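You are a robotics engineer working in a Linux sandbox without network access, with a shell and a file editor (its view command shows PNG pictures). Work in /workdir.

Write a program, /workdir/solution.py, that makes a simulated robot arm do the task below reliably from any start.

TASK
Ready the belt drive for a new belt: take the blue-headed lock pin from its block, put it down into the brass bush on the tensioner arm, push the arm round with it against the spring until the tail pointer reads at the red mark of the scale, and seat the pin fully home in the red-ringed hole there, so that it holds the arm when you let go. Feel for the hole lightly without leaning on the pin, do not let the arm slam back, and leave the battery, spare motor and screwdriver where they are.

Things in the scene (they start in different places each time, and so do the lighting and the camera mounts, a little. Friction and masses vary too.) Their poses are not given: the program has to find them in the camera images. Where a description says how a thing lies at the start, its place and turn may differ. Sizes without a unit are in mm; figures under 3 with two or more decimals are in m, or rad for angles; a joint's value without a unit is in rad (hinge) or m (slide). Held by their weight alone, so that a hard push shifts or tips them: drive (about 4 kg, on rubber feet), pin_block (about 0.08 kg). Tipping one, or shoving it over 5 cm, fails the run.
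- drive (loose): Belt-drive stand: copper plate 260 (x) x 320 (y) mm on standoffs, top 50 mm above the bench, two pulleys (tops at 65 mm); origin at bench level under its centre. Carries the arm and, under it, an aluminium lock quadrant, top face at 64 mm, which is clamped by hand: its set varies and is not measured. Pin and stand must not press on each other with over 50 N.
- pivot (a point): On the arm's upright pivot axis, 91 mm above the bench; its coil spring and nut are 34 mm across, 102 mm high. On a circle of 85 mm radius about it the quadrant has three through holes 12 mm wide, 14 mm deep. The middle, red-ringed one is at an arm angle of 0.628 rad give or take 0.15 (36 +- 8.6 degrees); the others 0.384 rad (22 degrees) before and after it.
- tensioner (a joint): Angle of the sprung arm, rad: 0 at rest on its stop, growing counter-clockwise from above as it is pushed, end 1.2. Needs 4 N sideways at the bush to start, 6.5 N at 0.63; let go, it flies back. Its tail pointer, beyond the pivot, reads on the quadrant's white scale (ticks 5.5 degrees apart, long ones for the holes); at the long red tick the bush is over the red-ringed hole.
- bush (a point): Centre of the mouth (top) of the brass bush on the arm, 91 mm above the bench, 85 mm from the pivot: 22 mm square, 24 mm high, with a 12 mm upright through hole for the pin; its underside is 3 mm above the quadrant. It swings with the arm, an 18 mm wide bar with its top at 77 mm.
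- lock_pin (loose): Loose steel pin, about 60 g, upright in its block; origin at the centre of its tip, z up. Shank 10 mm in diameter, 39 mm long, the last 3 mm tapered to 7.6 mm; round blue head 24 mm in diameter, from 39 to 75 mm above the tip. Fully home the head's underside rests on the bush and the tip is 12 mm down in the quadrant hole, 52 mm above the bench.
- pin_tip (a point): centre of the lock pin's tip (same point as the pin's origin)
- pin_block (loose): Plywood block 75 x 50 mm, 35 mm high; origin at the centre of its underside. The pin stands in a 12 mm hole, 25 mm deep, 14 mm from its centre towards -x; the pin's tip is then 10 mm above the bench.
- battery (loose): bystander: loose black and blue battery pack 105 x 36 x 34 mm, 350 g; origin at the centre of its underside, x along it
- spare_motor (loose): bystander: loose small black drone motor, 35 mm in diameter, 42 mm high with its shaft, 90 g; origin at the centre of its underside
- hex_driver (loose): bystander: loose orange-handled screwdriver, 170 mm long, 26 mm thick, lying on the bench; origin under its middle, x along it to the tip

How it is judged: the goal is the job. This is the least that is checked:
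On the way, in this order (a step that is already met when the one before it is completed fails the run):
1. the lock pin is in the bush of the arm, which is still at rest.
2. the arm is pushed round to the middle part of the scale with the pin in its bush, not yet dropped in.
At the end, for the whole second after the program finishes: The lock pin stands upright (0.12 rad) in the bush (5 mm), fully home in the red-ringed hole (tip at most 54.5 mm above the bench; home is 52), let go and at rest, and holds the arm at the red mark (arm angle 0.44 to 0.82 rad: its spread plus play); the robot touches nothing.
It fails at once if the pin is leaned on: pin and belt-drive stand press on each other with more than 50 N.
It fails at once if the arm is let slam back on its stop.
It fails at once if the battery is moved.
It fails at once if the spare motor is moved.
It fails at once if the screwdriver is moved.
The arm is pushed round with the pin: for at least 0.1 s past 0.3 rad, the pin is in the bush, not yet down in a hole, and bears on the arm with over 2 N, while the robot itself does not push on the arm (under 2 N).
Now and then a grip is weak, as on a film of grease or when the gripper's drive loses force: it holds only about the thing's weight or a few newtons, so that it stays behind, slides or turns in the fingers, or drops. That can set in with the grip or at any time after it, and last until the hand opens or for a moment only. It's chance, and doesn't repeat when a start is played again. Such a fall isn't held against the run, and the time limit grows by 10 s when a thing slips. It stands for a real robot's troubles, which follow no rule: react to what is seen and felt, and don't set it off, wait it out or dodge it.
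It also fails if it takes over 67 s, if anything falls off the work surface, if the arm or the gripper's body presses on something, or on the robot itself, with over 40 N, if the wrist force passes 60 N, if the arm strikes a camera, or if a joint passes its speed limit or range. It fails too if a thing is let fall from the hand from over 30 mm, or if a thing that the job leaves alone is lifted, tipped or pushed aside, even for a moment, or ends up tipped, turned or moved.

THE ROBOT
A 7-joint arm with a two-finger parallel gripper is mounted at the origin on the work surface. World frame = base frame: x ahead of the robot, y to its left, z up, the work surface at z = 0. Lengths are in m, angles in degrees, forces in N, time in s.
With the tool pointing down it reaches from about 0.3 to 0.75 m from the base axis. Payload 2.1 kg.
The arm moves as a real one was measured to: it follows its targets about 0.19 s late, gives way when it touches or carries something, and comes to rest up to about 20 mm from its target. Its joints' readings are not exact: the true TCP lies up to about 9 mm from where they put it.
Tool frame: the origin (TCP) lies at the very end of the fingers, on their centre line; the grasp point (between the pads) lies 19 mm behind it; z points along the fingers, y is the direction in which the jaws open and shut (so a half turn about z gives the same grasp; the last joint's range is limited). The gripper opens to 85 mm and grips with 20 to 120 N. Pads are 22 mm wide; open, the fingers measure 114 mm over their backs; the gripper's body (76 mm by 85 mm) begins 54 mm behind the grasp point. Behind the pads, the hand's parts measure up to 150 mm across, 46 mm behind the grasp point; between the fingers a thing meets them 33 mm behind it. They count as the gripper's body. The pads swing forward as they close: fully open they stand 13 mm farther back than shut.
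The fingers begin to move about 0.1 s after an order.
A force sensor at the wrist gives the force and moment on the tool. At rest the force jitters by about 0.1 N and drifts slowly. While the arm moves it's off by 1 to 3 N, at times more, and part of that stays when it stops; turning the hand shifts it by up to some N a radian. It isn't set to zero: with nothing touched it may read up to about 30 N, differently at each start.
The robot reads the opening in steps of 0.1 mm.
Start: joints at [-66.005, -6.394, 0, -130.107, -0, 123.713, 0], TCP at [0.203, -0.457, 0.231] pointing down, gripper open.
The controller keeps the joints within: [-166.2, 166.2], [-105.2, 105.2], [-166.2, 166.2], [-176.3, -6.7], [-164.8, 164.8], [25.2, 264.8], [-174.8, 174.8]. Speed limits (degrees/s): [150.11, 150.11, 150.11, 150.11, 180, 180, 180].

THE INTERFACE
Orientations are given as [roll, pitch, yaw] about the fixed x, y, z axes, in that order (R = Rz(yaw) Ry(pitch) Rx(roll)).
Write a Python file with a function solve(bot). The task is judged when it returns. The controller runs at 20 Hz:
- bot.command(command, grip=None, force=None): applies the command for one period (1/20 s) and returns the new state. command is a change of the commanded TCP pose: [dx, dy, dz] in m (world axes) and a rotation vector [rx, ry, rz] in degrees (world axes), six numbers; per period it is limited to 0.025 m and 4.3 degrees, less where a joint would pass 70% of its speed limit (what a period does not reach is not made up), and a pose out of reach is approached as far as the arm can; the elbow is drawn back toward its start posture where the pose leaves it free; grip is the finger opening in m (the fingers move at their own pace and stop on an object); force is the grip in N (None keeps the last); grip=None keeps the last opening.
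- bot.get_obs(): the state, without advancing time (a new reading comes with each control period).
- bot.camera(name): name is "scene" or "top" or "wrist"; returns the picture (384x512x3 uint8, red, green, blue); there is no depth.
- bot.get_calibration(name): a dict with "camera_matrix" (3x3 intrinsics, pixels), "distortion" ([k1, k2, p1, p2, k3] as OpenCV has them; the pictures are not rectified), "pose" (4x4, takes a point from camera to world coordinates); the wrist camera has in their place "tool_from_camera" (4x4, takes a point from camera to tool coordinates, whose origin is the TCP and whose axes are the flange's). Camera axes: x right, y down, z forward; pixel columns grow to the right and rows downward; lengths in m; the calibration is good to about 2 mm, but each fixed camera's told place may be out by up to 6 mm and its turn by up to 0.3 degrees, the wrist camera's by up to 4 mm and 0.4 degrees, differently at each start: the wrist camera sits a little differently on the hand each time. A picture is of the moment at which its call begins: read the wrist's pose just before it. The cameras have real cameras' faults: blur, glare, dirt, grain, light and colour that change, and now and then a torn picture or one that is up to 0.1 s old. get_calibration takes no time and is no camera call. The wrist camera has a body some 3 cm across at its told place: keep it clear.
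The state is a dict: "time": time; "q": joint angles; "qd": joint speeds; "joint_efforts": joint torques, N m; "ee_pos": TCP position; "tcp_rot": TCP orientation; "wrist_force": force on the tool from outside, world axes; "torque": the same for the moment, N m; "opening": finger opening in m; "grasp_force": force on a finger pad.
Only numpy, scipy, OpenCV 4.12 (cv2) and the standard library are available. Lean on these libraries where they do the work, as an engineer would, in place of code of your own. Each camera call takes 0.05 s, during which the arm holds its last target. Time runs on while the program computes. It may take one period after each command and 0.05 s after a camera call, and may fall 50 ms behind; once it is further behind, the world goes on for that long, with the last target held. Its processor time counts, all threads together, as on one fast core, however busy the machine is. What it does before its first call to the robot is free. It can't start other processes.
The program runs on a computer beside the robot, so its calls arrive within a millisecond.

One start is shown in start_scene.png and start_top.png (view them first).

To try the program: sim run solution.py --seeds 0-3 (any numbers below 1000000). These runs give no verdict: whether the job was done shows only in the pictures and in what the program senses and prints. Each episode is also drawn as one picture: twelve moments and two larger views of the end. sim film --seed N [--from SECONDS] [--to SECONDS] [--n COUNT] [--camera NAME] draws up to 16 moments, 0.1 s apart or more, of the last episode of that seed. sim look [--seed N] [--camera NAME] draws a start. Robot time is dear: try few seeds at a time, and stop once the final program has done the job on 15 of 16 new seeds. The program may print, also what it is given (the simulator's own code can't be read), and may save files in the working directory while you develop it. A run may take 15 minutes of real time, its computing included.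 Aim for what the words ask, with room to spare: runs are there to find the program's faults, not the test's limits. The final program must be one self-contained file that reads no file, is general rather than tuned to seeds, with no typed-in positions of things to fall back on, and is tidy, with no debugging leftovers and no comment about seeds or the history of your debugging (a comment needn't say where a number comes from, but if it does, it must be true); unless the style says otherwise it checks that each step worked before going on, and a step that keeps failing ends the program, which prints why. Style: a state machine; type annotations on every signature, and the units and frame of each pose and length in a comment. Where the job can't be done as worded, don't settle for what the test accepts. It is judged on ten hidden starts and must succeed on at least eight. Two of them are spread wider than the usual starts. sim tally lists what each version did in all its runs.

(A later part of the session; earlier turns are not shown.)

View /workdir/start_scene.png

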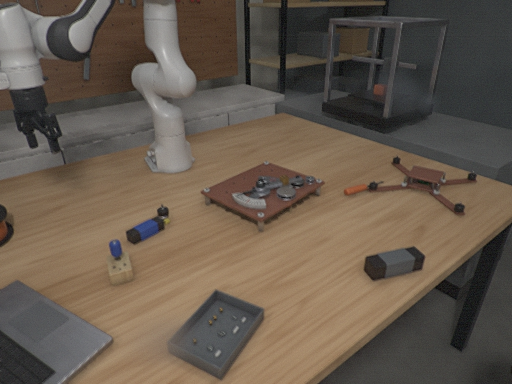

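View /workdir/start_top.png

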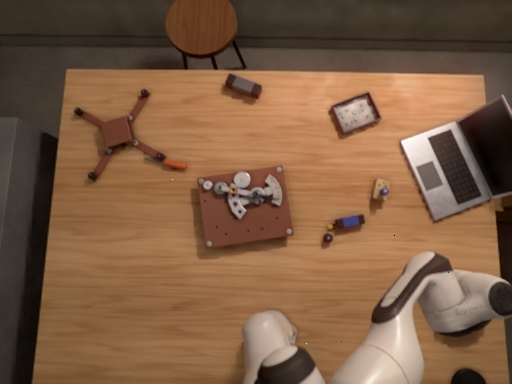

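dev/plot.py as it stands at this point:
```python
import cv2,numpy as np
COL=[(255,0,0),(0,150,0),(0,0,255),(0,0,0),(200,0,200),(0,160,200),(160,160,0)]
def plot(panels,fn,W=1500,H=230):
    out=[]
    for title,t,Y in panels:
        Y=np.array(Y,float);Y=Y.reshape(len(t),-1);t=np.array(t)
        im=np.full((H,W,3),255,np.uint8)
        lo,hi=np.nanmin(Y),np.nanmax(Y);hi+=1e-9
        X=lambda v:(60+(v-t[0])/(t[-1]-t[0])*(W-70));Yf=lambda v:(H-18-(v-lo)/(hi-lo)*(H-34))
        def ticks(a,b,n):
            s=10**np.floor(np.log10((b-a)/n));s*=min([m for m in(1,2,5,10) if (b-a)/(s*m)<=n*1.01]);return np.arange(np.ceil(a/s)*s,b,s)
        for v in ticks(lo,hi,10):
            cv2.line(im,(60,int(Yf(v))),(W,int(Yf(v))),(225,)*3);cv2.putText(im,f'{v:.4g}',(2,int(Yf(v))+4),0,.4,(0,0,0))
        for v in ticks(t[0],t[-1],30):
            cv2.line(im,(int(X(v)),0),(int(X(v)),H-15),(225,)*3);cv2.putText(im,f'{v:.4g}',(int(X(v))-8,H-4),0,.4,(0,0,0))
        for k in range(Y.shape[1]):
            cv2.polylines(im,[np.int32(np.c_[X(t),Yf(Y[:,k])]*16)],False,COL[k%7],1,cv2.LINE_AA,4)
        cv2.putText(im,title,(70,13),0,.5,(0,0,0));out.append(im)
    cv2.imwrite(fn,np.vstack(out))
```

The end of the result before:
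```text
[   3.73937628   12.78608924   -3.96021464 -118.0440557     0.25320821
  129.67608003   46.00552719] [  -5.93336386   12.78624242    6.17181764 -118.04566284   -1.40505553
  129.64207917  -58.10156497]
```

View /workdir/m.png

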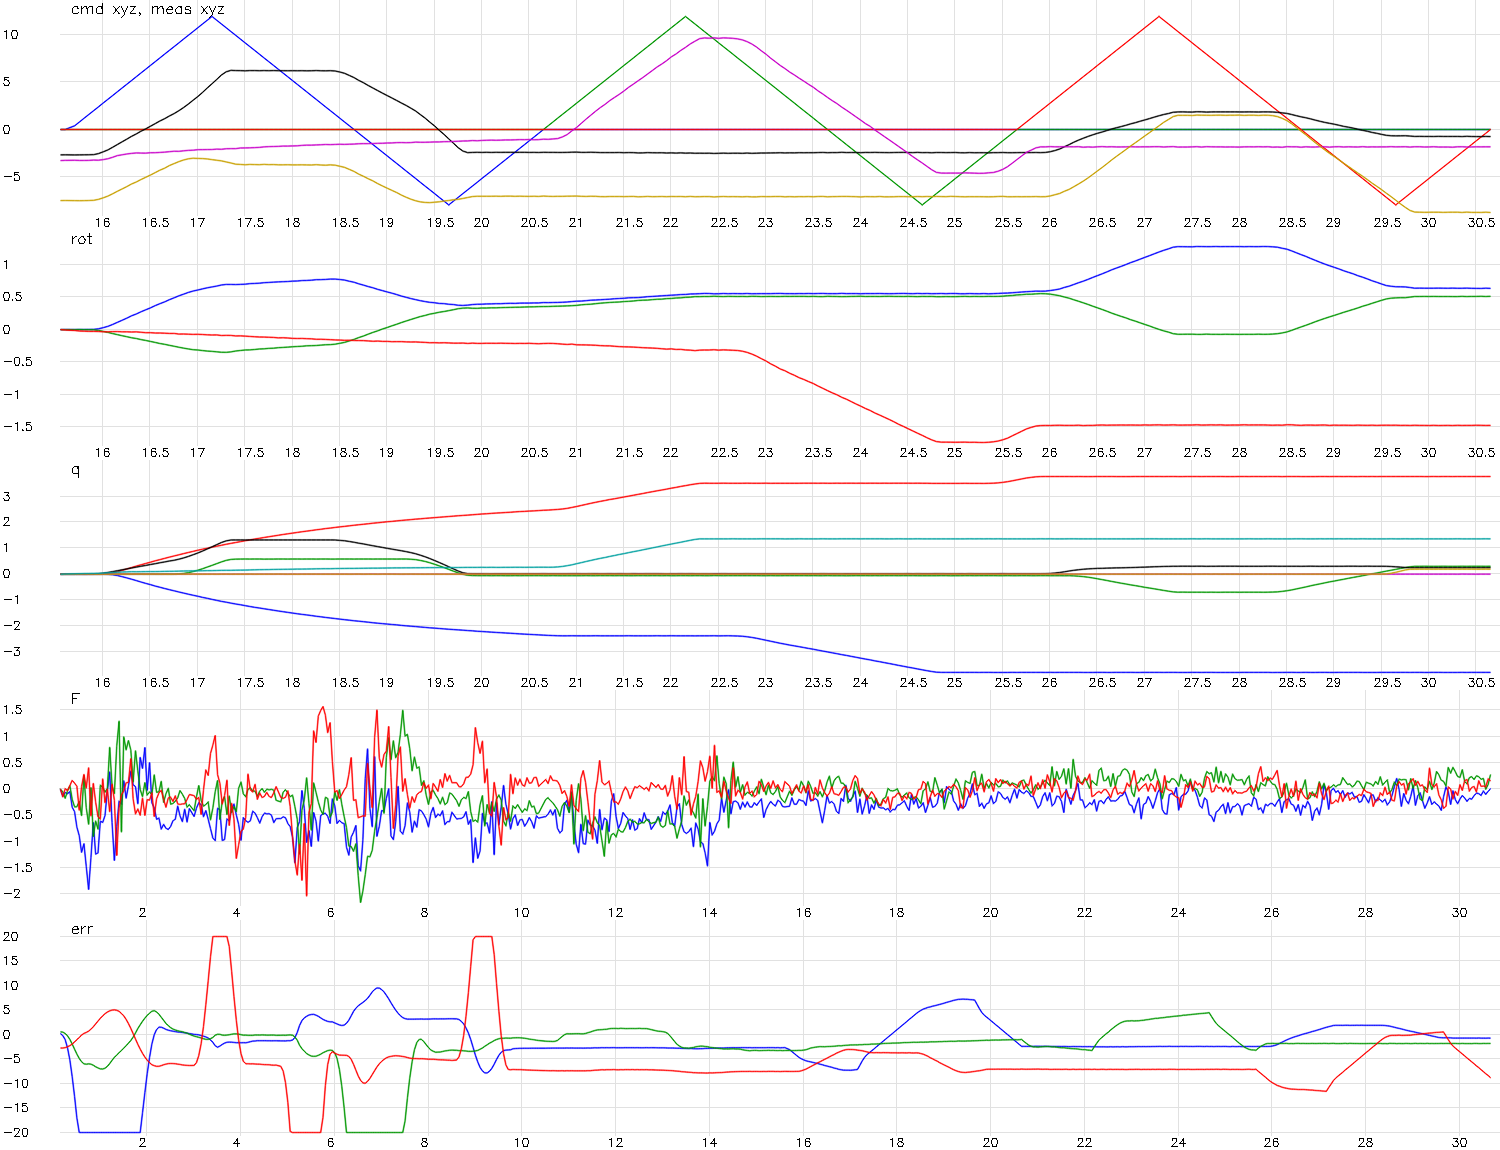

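```bash
cd /workdir; cat > dev/kin.py <<'E'
import numpy as np
from scipy.spatial.transform import Rotation as Ro
DH=[(0,.333,0),(0,0,-90),(0,.316,90),(.0825,0,90),(-.0825,.384,-90),(0,0,90),(.088,0,90)]
def fk(q,tool=np.eye(4)):
    T=np.eye(4);Z=[];O=[]
    for (a,d,al),t in zip(DH,q):
        al=np.radians(al);ca,sa,c,s=np.cos(al),np.sin(al),np.cos(t),np.sin(t)
        T=T@np.array([[c,-s,0,a],[s*ca,c*ca,-sa,-d*sa],[s*sa,c*sa,ca,d*ca],[0,0,0,1]])
        Z.append(T[:3,2]);O.append(T[:3,3])
    T=T@tool;Z=np.array(Z);O=np.array(O)
    return T,np.vstack([np.cross(Z,T[:3,3]-O).T,Z.T])
def pose(o):
    T=np.eye(4);T[:3,3]=o['ee_pos'];T[:3,:3]=Ro.from_euler('xyz',o['tcp_rot'],degrees=True).as_matrix();return T
E
cat > dev/a1.py <<'E'
import sys;sys.path.insert(0,'dev')
from plot import *
from kin import *
import pickle
np.set_printoptions(precision=4,suppress=True,linewidth=150)
c,log,pics=pickle.load(open('data/e1.pkl','rb'))
for i in (0,100,300,500):
    o=log[i][2];tool=np.linalg.inv(fk(np.radians(o['q']))[0])@pose(o);print(tool[:3].ravel())
q0=np.radians([-66.005,-6.394,0,-130.107,0,123.713,0]);q=q0.copy();QC=[]
print(fk(q0,tool)[0])
Rp=Ro.from_euler('xyz',[180,0,-66.005],degrees=True);Rc=Rp
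off=fk(q0,tool)[0][:3,3]-[.203,-.457,.231]
for p,r,o in log:
    R=Ro.from_euler('xyz',r,degrees=True);d=(R*Rp.inv()).as_rotvec();Rp=R
    d*=min(1,np.radians(4.3)/(np.linalg.norm(d)+1e-9));Rc=Ro.from_rotvec(d)*Rc
    T,J=fk(q,tool);q=q+0.02*(np.eye(7)-np.linalg.pinv(J)@J)@(q0-q)
    for k in range(3):
        T,J=fk(q,tool);e=np.r_[p+off-T[:3,3],(Rc*Ro.from_matrix(T[:3,:3]).inv()).as_rotvec()];q=q+np.linalg.pinv(J)@e
    QC.append(np.degrees(q))
QC=np.array(QC);t=np.array([l[2]['time'] for l in log]);Q=np.array([l[2]['q'] for l in log]);QD=np.array([l[2]['qd'] for l in log]);TA=np.array([l[2]['joint_efforts'] for l in log])
plot([(f'j{j+1} err, qd/10',t,np.clip(np.c_[QC[:,j]-Q[:,j],QD[:,j]*.19],-3,3)) for j in range(7)],'m.png',H=170)
m=t>15.5
plot([(f'j{j+1} err, tau',t[m],np.c_[QC[m,j]-Q[m,j],TA[m,j]-TA[m,j].mean()]) for j in range(7)],'m2.png',H=170)
E
python3 dev/a1.py
```

View /workdir/m.png

View /workdir/m2.png

```text
[ 1.      0.     -0.     -0.     -0.      1.     -0.     -0.      0.      0.      1.      0.2804]
[ 1.     -0.      0.      0.      0.      1.     -0.     -0.     -0.      0.      1.      0.2804]
[ 1.     -0.     -0.     -0.      0.      1.     -0.     -0.      0.      0.      1.      0.2804]
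[ 1.     -0.     -0.     -0.      0.      1.     -0.     -0.      0.      0.      1.      0.2804]
[[ 0.4067 -0.9136  0.      0.2033]
 [-0.9136 -0.4067  0.     -0.4568]
 [-0.     -0.     -1.      0.2313]
 [ 0.      0.      0.      1.    ]]
```

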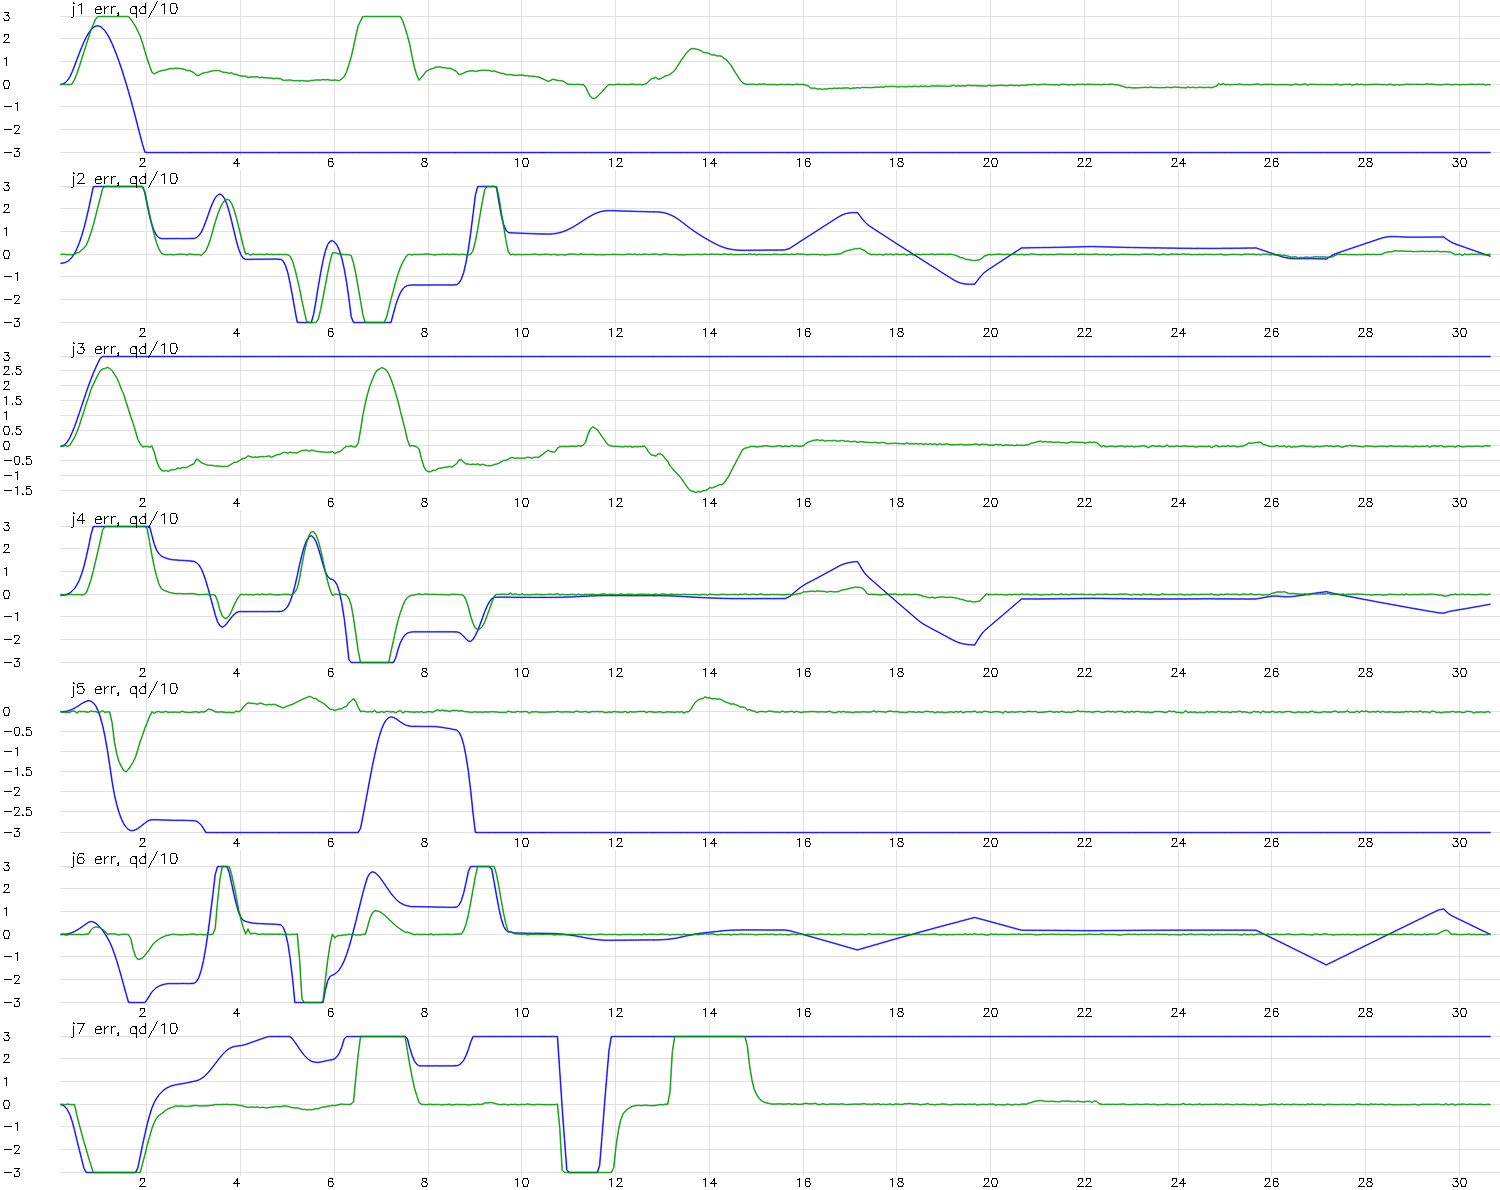

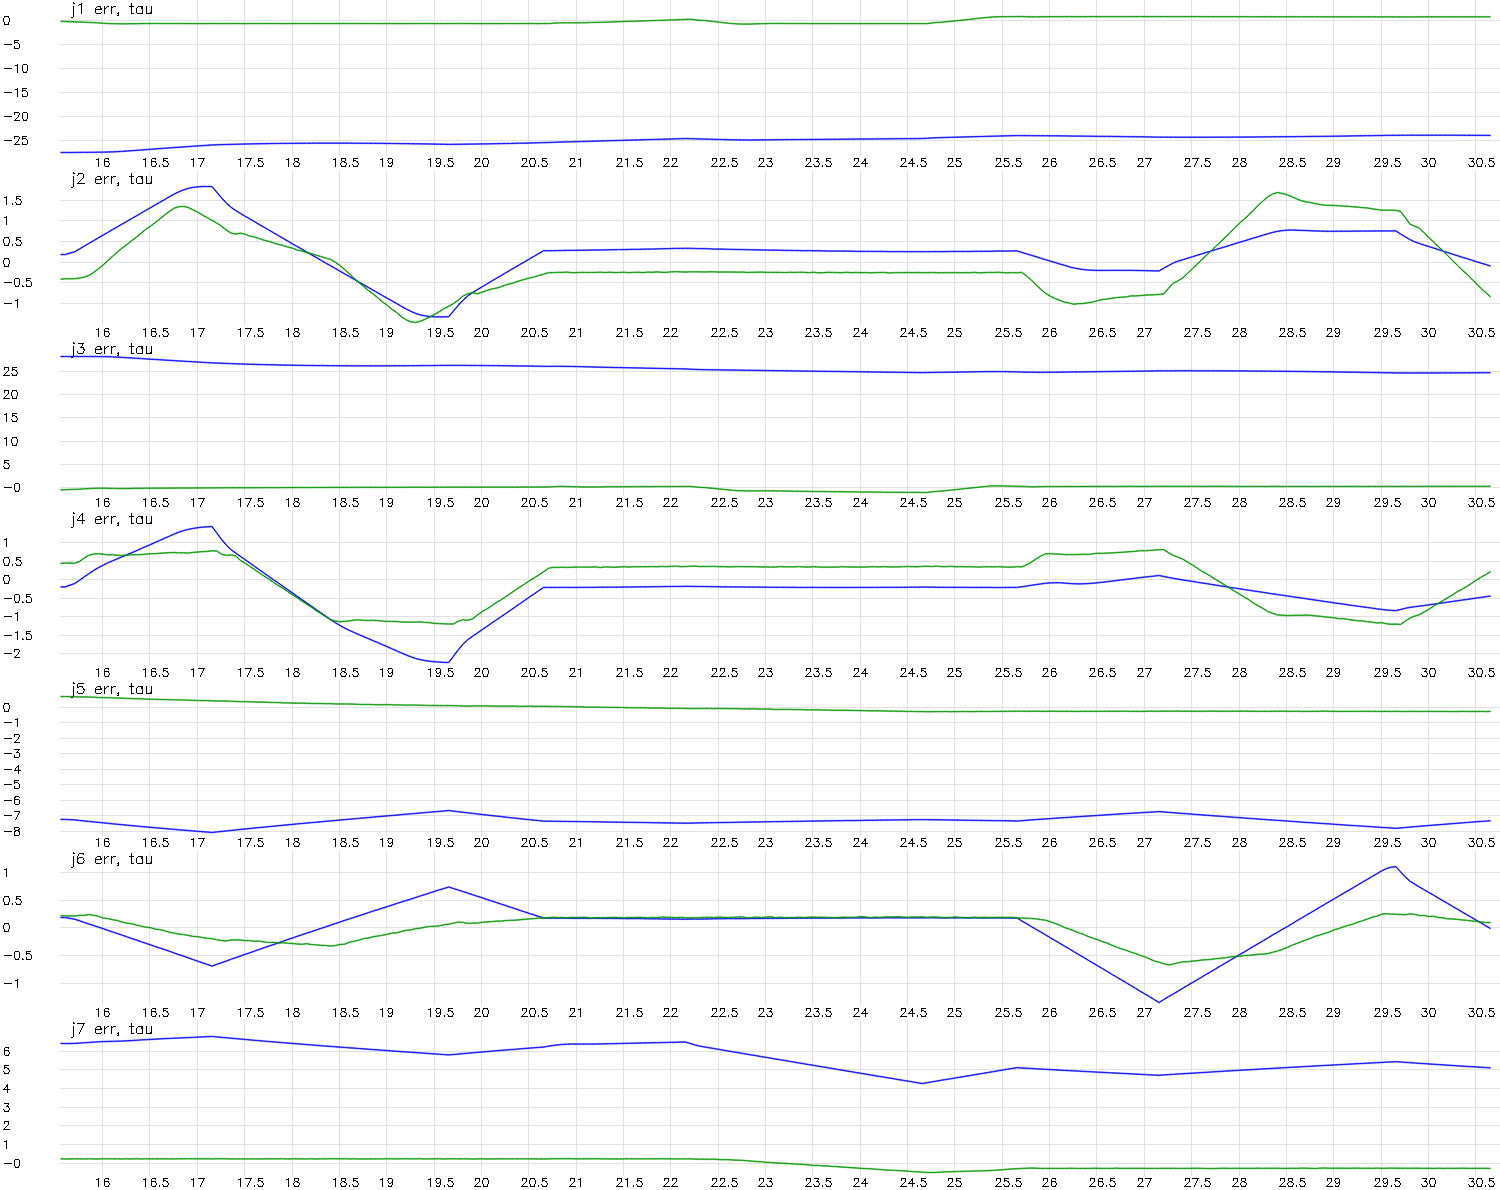

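```bash
cd /workdir; cat > dev/a2.py <<'E'
import sys;sys.path.insert(0,'dev')
from plot import *
from kin import *
import pickle
np.set_printoptions(precision=3,suppress=True,linewidth=170)
c,log,pics=pickle.load(open('data/e1.pkl','rb'))
tool=np.eye(4);tool[2,3]=.2804
q0=np.radians([-66.005,-6.394,0,-130.107,0,123.713,0])
off=fk(q0,tool)[0][:3,3]-[.203,-.457,.231]
t=np.array([l[2]['time'] for l in log]);Q=np.radians([l[2]['q'] for l in log]);QD=np.radians([l[2]['qd'] for l in log]);TA=np.array([l[2]['joint_efforts'] for l in log])
Rp=Ro.from_euler('xyz',[180,0,-66.005],degrees=True);Rc=Rp;PC=[];RC=[]
for p,r,o in log:
    R=Ro.from_euler('xyz',r,degrees=True);d=(R*Rp.inv()).as_rotvec();Rp=R
    d*=min(1,np.radians(4.3)/(np.linalg.norm(d)+1e-9));Rc=Ro.from_rotvec(d)*Rc;PC.append(p+off);RC.append(Rc)
PC=np.array(PC)
idx=np.where(t>15.4)[0]
for L in (0,.107-.2804):
 for dl in (0,.5,1,1.5,2):
  A=[];b=[]
  for i in idx:
    T,J=fk(Q[i],tool);pc=np.array([np.interp(i-dl,np.arange(len(t)),PC[:,k]) for k in range(3)])
    e=np.r_[pc-T[:3,3],(RC[i]*Ro.from_matrix(T[:3,:3]).inv()).as_rotvec()];dq=np.linalg.pinv(J)@e
    t2=tool.copy();t2[2,3]+=L;J2=fk(Q[i],t2)[1]
    for n,j in enumerate((1,3,5)):
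        r=np.zeros(4+6+12);r[0]=J2[:3,j]@J2[:3]@dq;r[1]=J2[3:,j]@J2[3:]@dq;r[2]=-J2[:3,j]@J2[:3]@QD[i];r[3]=-J2[3:,j]@J2[3:]@QD[i]
        r[4+n]=dq[j];r[7+n]=-QD[i,j];r[10+4*n:14+4*n]=np.r_[1,Q[i,[1,3,5]]-Q[idx[0],[1,3,5]]]
        A.append(r);b.append(TA[i,j])
  A=np.array(A);b=np.array(b);x=np.linalg.lstsq(A,b,rcond=None)[0];print(L,dl,np.std(A@x-b),x[:10])
E
python3 dev/a2.py
```

```text
0 0 0.08838154239145671 [282.49  247.115  16.283  -3.506  56.731  22.188  32.201  13.102  14.491  13.494]
0 0.5 0.08532860902108035 [290.221 214.347  16.597  -4.249  57.295  20.975  34.298  12.949  12.955  14.814]
0 1 0.08427759235636763 [297.381 180.397  16.049  -4.824  57.743  19.59   36.379  12.65   11.257  16.065]
0 1.5 0.085353590475536 [304.271 148.827  12.627  -4.55   58.097  17.948  38.038  12.045   9.18   16.405]
0 2 0.08836489548356485 [310.44  116.753   8.253  -4.067  58.314  16.23   39.608  11.277   7.082  16.587]
-0.1734 0 0.04361701264981322 [363.208  89.075  32.451   1.711  32.231  26.964  21.939   7.677   9.63   -0.033]
-0.1734 0.5 0.03199099530903103 [373.647  62.799  31.333   1.257  32.365  26.     23.361   7.931   8.194   0.708]
-0.1734 1 0.02245134658638494 [383.318  35.756  29.088   0.91   32.471  24.847  24.752   8.144   6.564   1.381]
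-0.1734 1.5 0.017918451643018123 [393.019  10.358  23.731   1.204  32.519  23.393  25.732   8.293   4.42    1.381]
-0.1734 2 0.02216434086452181 [401.828 -15.214  17.253   1.619  32.522  21.835  26.632   8.371   2.215   1.269]
```

```bash
cd /workdir; mkdir -p data/look; for s in $(seq 0 23); do for c in top scene; do f=$(sim look --seed $s --camera $c | awk '{print $2}'); cp $f data/look/${c}_$s.png; done; done; python3 -c "
import cv2,numpy as np
im=[cv2.resize(cv2.imread(f'data/look/top_{i}.png')[100:280,160:430],None,fx=1.45,fy=1.45,interpolation=cv2.INTER_CUBIC) for i in range(24)]
cv2.imwrite('m.png',np.vstack([np.hstack(im[k:k+4]) for k in range(0,24,4)]))
im=[cv2.imread(f'data/look/scene_{i}.png')[130:330,20:400] for i in range(24)]
cv2.imwrite('m2.png',np.vstack([np.hstack(im[k:k+4]) for k in range(0,24,4)]))
"; sim tally
```

View /workdir/m.png

View /workdir/m2.png

```text
version 1, dev/e0.py: 1 runs, on seeds 0; peak wrist force 0 N, highest fall 0 mm, largest shift of a thing to be left alone 0 mm
version 2, dev/e1.py: 1 runs, on seeds 0; peak wrist force 1 N, highest fall 0 mm, largest shift of a thing to be left alone 0 mm
The program as it stands hasn't run.
```

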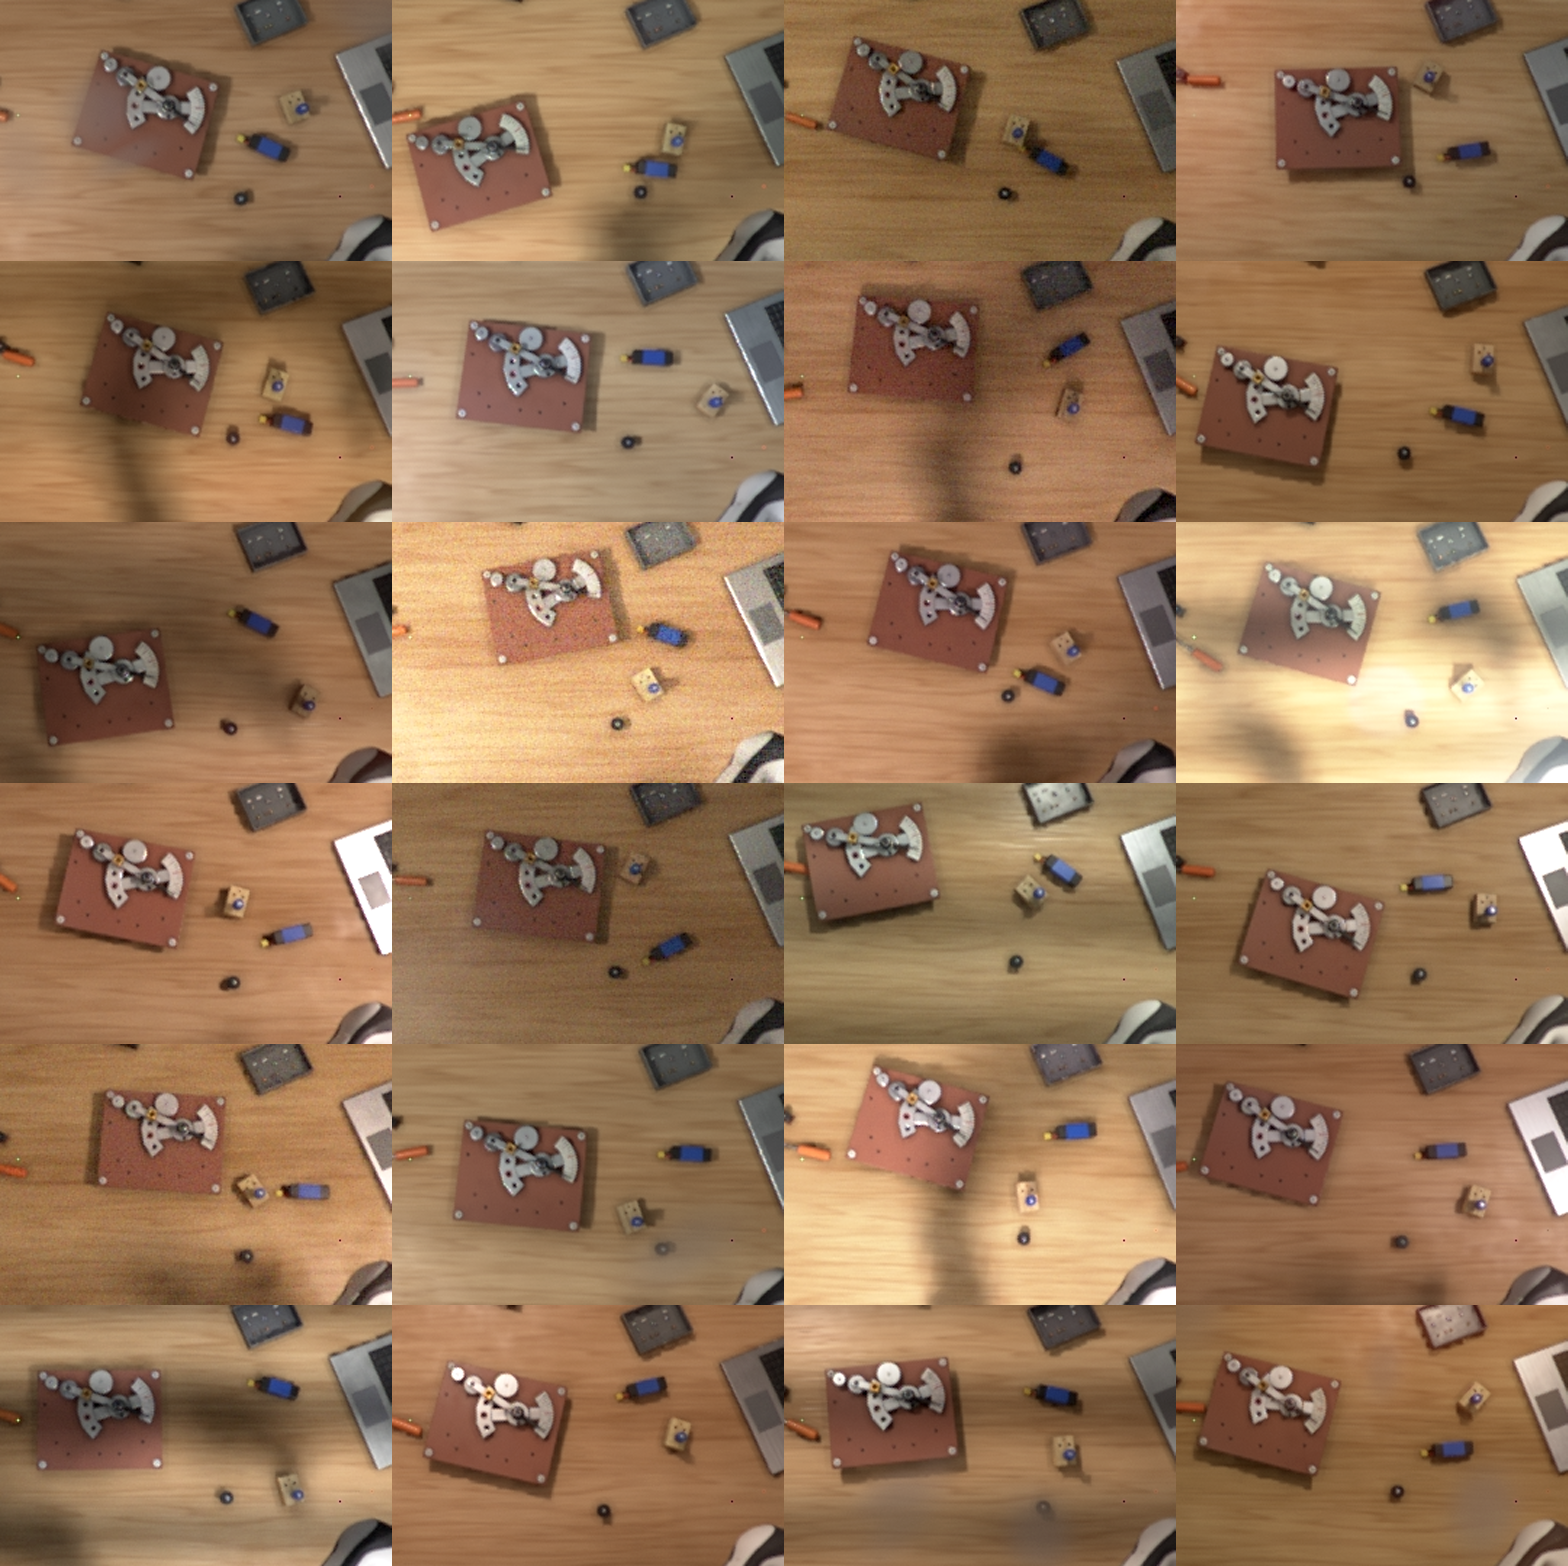

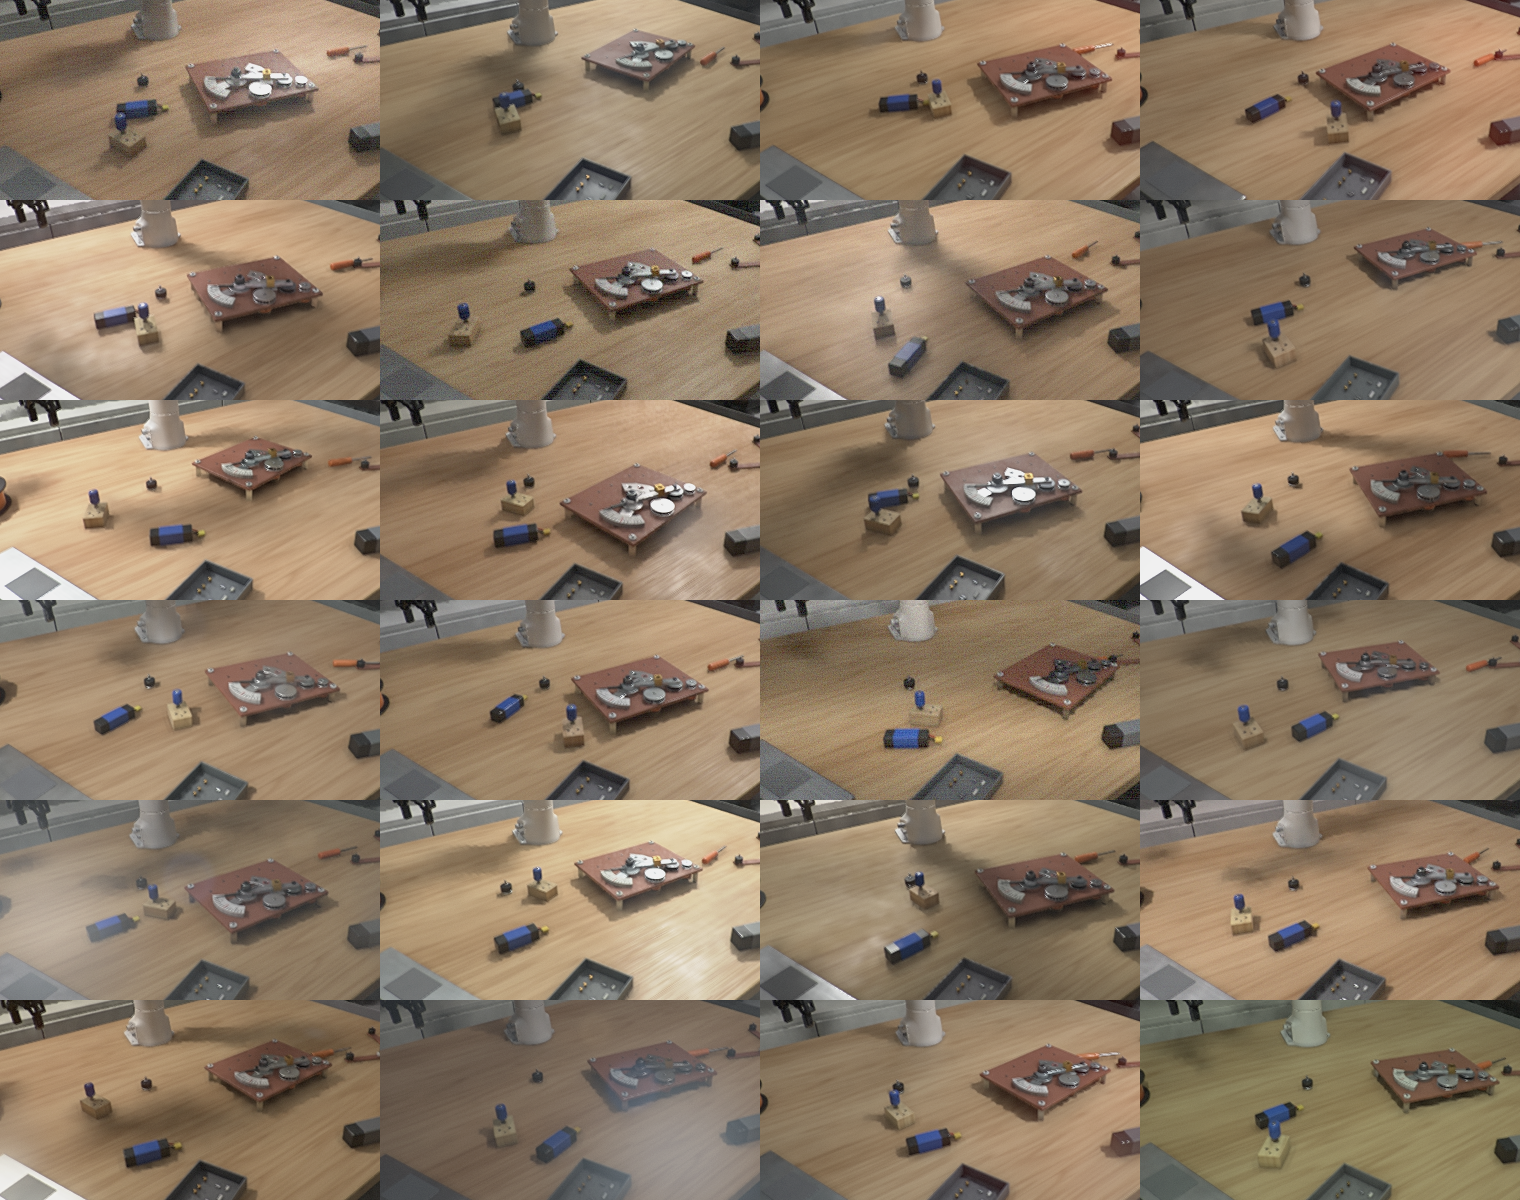

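```bash
cd /workdir; cat > dev/a3.py <<'E'
import sys;sys.path.insert(0,'dev')
from kin import *
import pickle,cv2
c,log,pics=pickle.load(open('data/e1.pkl','rb'))
def ortho(im,T,K,ctr,half,res,z):
    n=int(2*half/res);g=(np.arange(n)-(n-1)/2)*res
    X,Y=np.meshgrid(ctr[0]+g,ctr[1]-g);P=np.stack([X,Y,0*X+z],-1)
    Pc=(P-T[:3,3])@T[:3,:3];uv=(Pc/Pc[...,2:])@K.T
    return cv2.remap(im,uv[...,0].astype('f4'),uv[...,1].astype('f4'),cv2.INTER_CUBIC)
K=c['wrist']['camera_matrix'];X=c['wrist']['tool_from_camera']
rows=[]
for z in (.064,.091):
    rows.append(np.hstack([ortho(pics[i][2][...,::-1],pose(pics[i][1])@X,K,(.58,0),.13,.0005,z) for i in (5,7,8)]))
cv2.imwrite('m.png',np.vstack(rows))
cv2.imwrite('m2.png',ortho(pics[4][2][...,::-1],pose(pics[4][1])@X,K,(.55,0),.22,.0004,.05))
E
python3 dev/a3.py
```

View /workdir/m.png

View /workdir/m2.png

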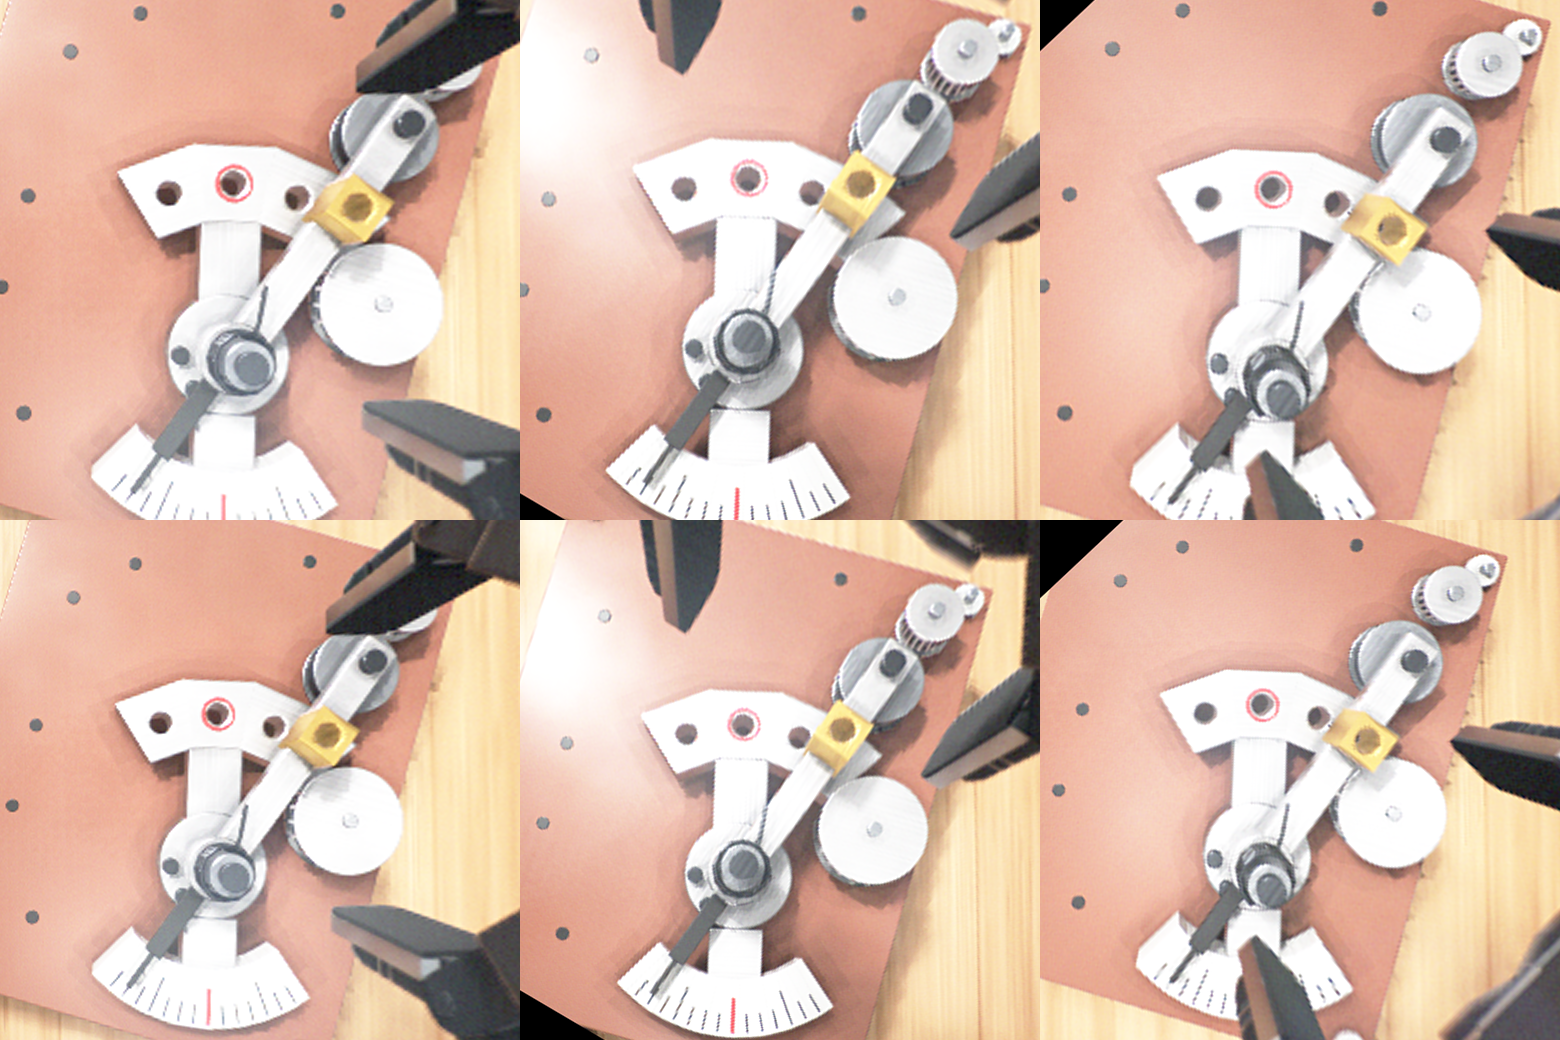

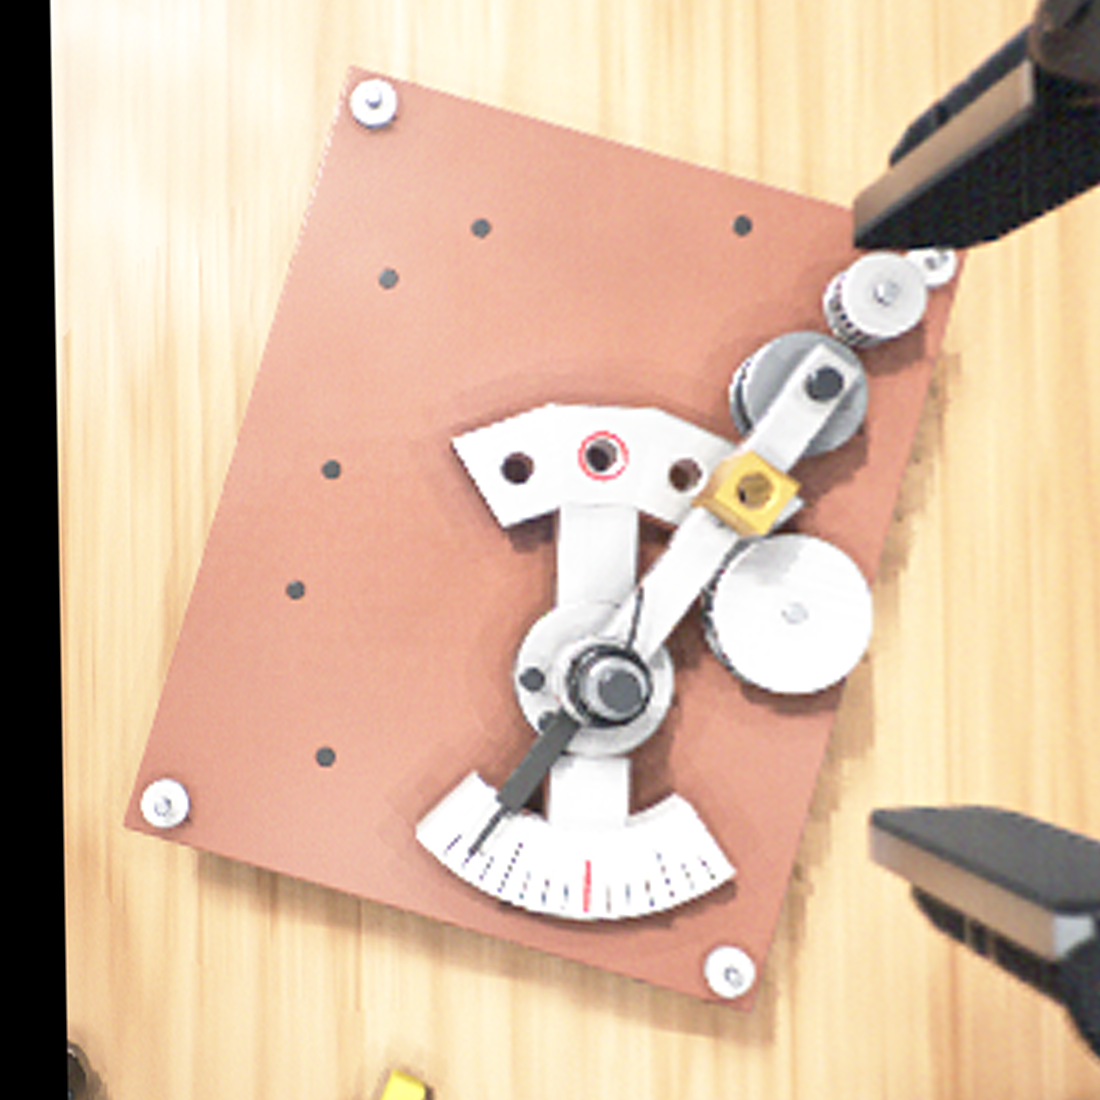

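```bash
cd /workdir; cat > dev/sur.py <<'E'
import sys;sys.path.insert(0,'dev')
from kin import *
FL=np.eye(4);FL[2,3]=.107
TOOL=np.eye(4);TOOL[2,3]=.2804
Q0=np.radians([-66.005,-6.394,0,-130.107,0,123.713,0])
KX=np.diag([400,400,400,15,15,15.]);DX=np.diag([37,37,37,2,2,2.]);KQ=np.diag([40,30,50,25,35,25,10.]);DQ=np.diag([4,6,5,5,3,2,1.])
class Sur:
    def __init__(s,q=Q0,fr=(.7,1.05,.6,.9,.7,.4,.35),delay=.03,m=1.1):
        s.q=q.copy();s.qd=np.zeros(7);s.qc=q.copy();s.T=fk(q,TOOL)[0];s.t=0;s.fr=np.array(fr);s.h=[(-1,q.copy()),(0,q.copy())];s.delay=delay;s.f=lambda T:np.zeros(3);s.F=np.zeros(3);s.m=m
    def get_obs(s):
        T=fk(s.q,TOOL)[0]
        return dict(time=s.t,q=np.degrees(s.q),qd=np.degrees(s.qd),ee_pos=T[:3,3],tcp_rot=Ro.from_matrix(T[:3,:3]).as_euler('xyz',degrees=True),wrist_force=s.F,opening=.085,torque=np.zeros(3),grasp_force=0)
    def command(s,c,grip=None,force=None):
        c=np.array(c,float);r=np.radians(c[3:]);r*=min(1,np.radians(4.3)/(np.linalg.norm(r)+1e-12))
        s.T[:3,3]+=c[:3];s.T[:3,:3]=Ro.from_rotvec(r).as_matrix()@s.T[:3,:3]
        q=s.qc
        T,J=fk(q,TOOL);q=q+0.03*(np.eye(7)-np.linalg.pinv(J)@J)@(Q0-q)*np.array([0,0,1,0,0,0,0]).sum()*0
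        for k in range(2):
            T,J=fk(q,TOOL);q=q+np.linalg.pinv(J)@np.r_[s.T[:3,3]-T[:3,3],Ro.from_matrix(s.T[:3,:3]@T[:3,:3].T).as_rotvec()]
        s.qc=q;s.h.append((s.t+.05,q.copy()));s.h=s.h[-6:]
        ht=[h[0] for h in s.h];hq=np.array([h[1] for h in s.h])
        T,J=fk(s.q,FL);K=J.T@KX@J+KQ;D=J.T@DX@J+DQ;Jt=fk(s.q,TOOL)[1]
        M=4*J[:3].T@J[:3]+.02*J[3:].T@J[3:]+np.diag([.5,.6,.4,.3,.1,.1,.08]);dt=.005;A=M+dt*D;Tt=fk(s.q,TOOL)[0];qs=s.q.copy()
        for i in range(10):
            s.t+=dt;qc=np.array([np.interp(s.t-s.delay,ht,hq[:,j]) for j in range(7)])
            T2=Tt.copy();T2[:3,3]+=Jt[:3]@(s.q-qs);s.F=s.f(T2)
            b=M@s.qd+dt*(K@(qc-s.q)+Jt[:3].T@s.F+J[2]*-s.m*2.6);v=s.qd.copy()
            for it in range(6):
                for j in range(7):
                    u=b[j]-A[j]@v+A[j,j]*v[j];v[j]=np.sign(u)*max(0,abs(u)-dt*s.fr[j])/A[j,j]
            s.qd=v;s.q=s.q+dt*v
        return s.get_obs()
if __name__=='__main__':
    import pickle
    from plot import *
    c,log,pics=pickle.load(open('data/e1.pkl','rb'))
    t=np.array([l[2]['time'] for l in log]);i0=np.argmax(t>8.4)
    q=np.radians(log[i0][2]['q']);s=Sur(q);s.T[:3,3]=log[i0][0]+[.0003,.0002,.0003];s.T[:3,:3]=np.diag([1,-1,-1.]);E=[];R=[]
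    for i in range(i0+1,len(log)):
        o=s.command(np.r_[log[i][0]-log[i-1][0],np.degrees((Ro.from_euler('xyz',log[i][1],degrees=True)*Ro.from_euler('xyz',log[i-1][1],degrees=True).inv()).as_rotvec())])
        E.append(np.r_[o['ee_pos']-log[i][0],log[i][2]['ee_pos']-log[i][0]]*1000);R.append(np.r_[o['tcp_rot'][0]%360-180,o['tcp_rot'][1],log[i][2]['tcp_rot'][0]%360-180,log[i][2]['tcp_rot'][1]])
    E=np.array(E);plot([('xyz'[k]+' sur, real',t[i0+1:],E[:,[k,k+3]]) for k in range(3)]+[('rot',t[i0+1:],R)],'m.png')
E
python3 dev/sur.py
```

View /workdir/m.png

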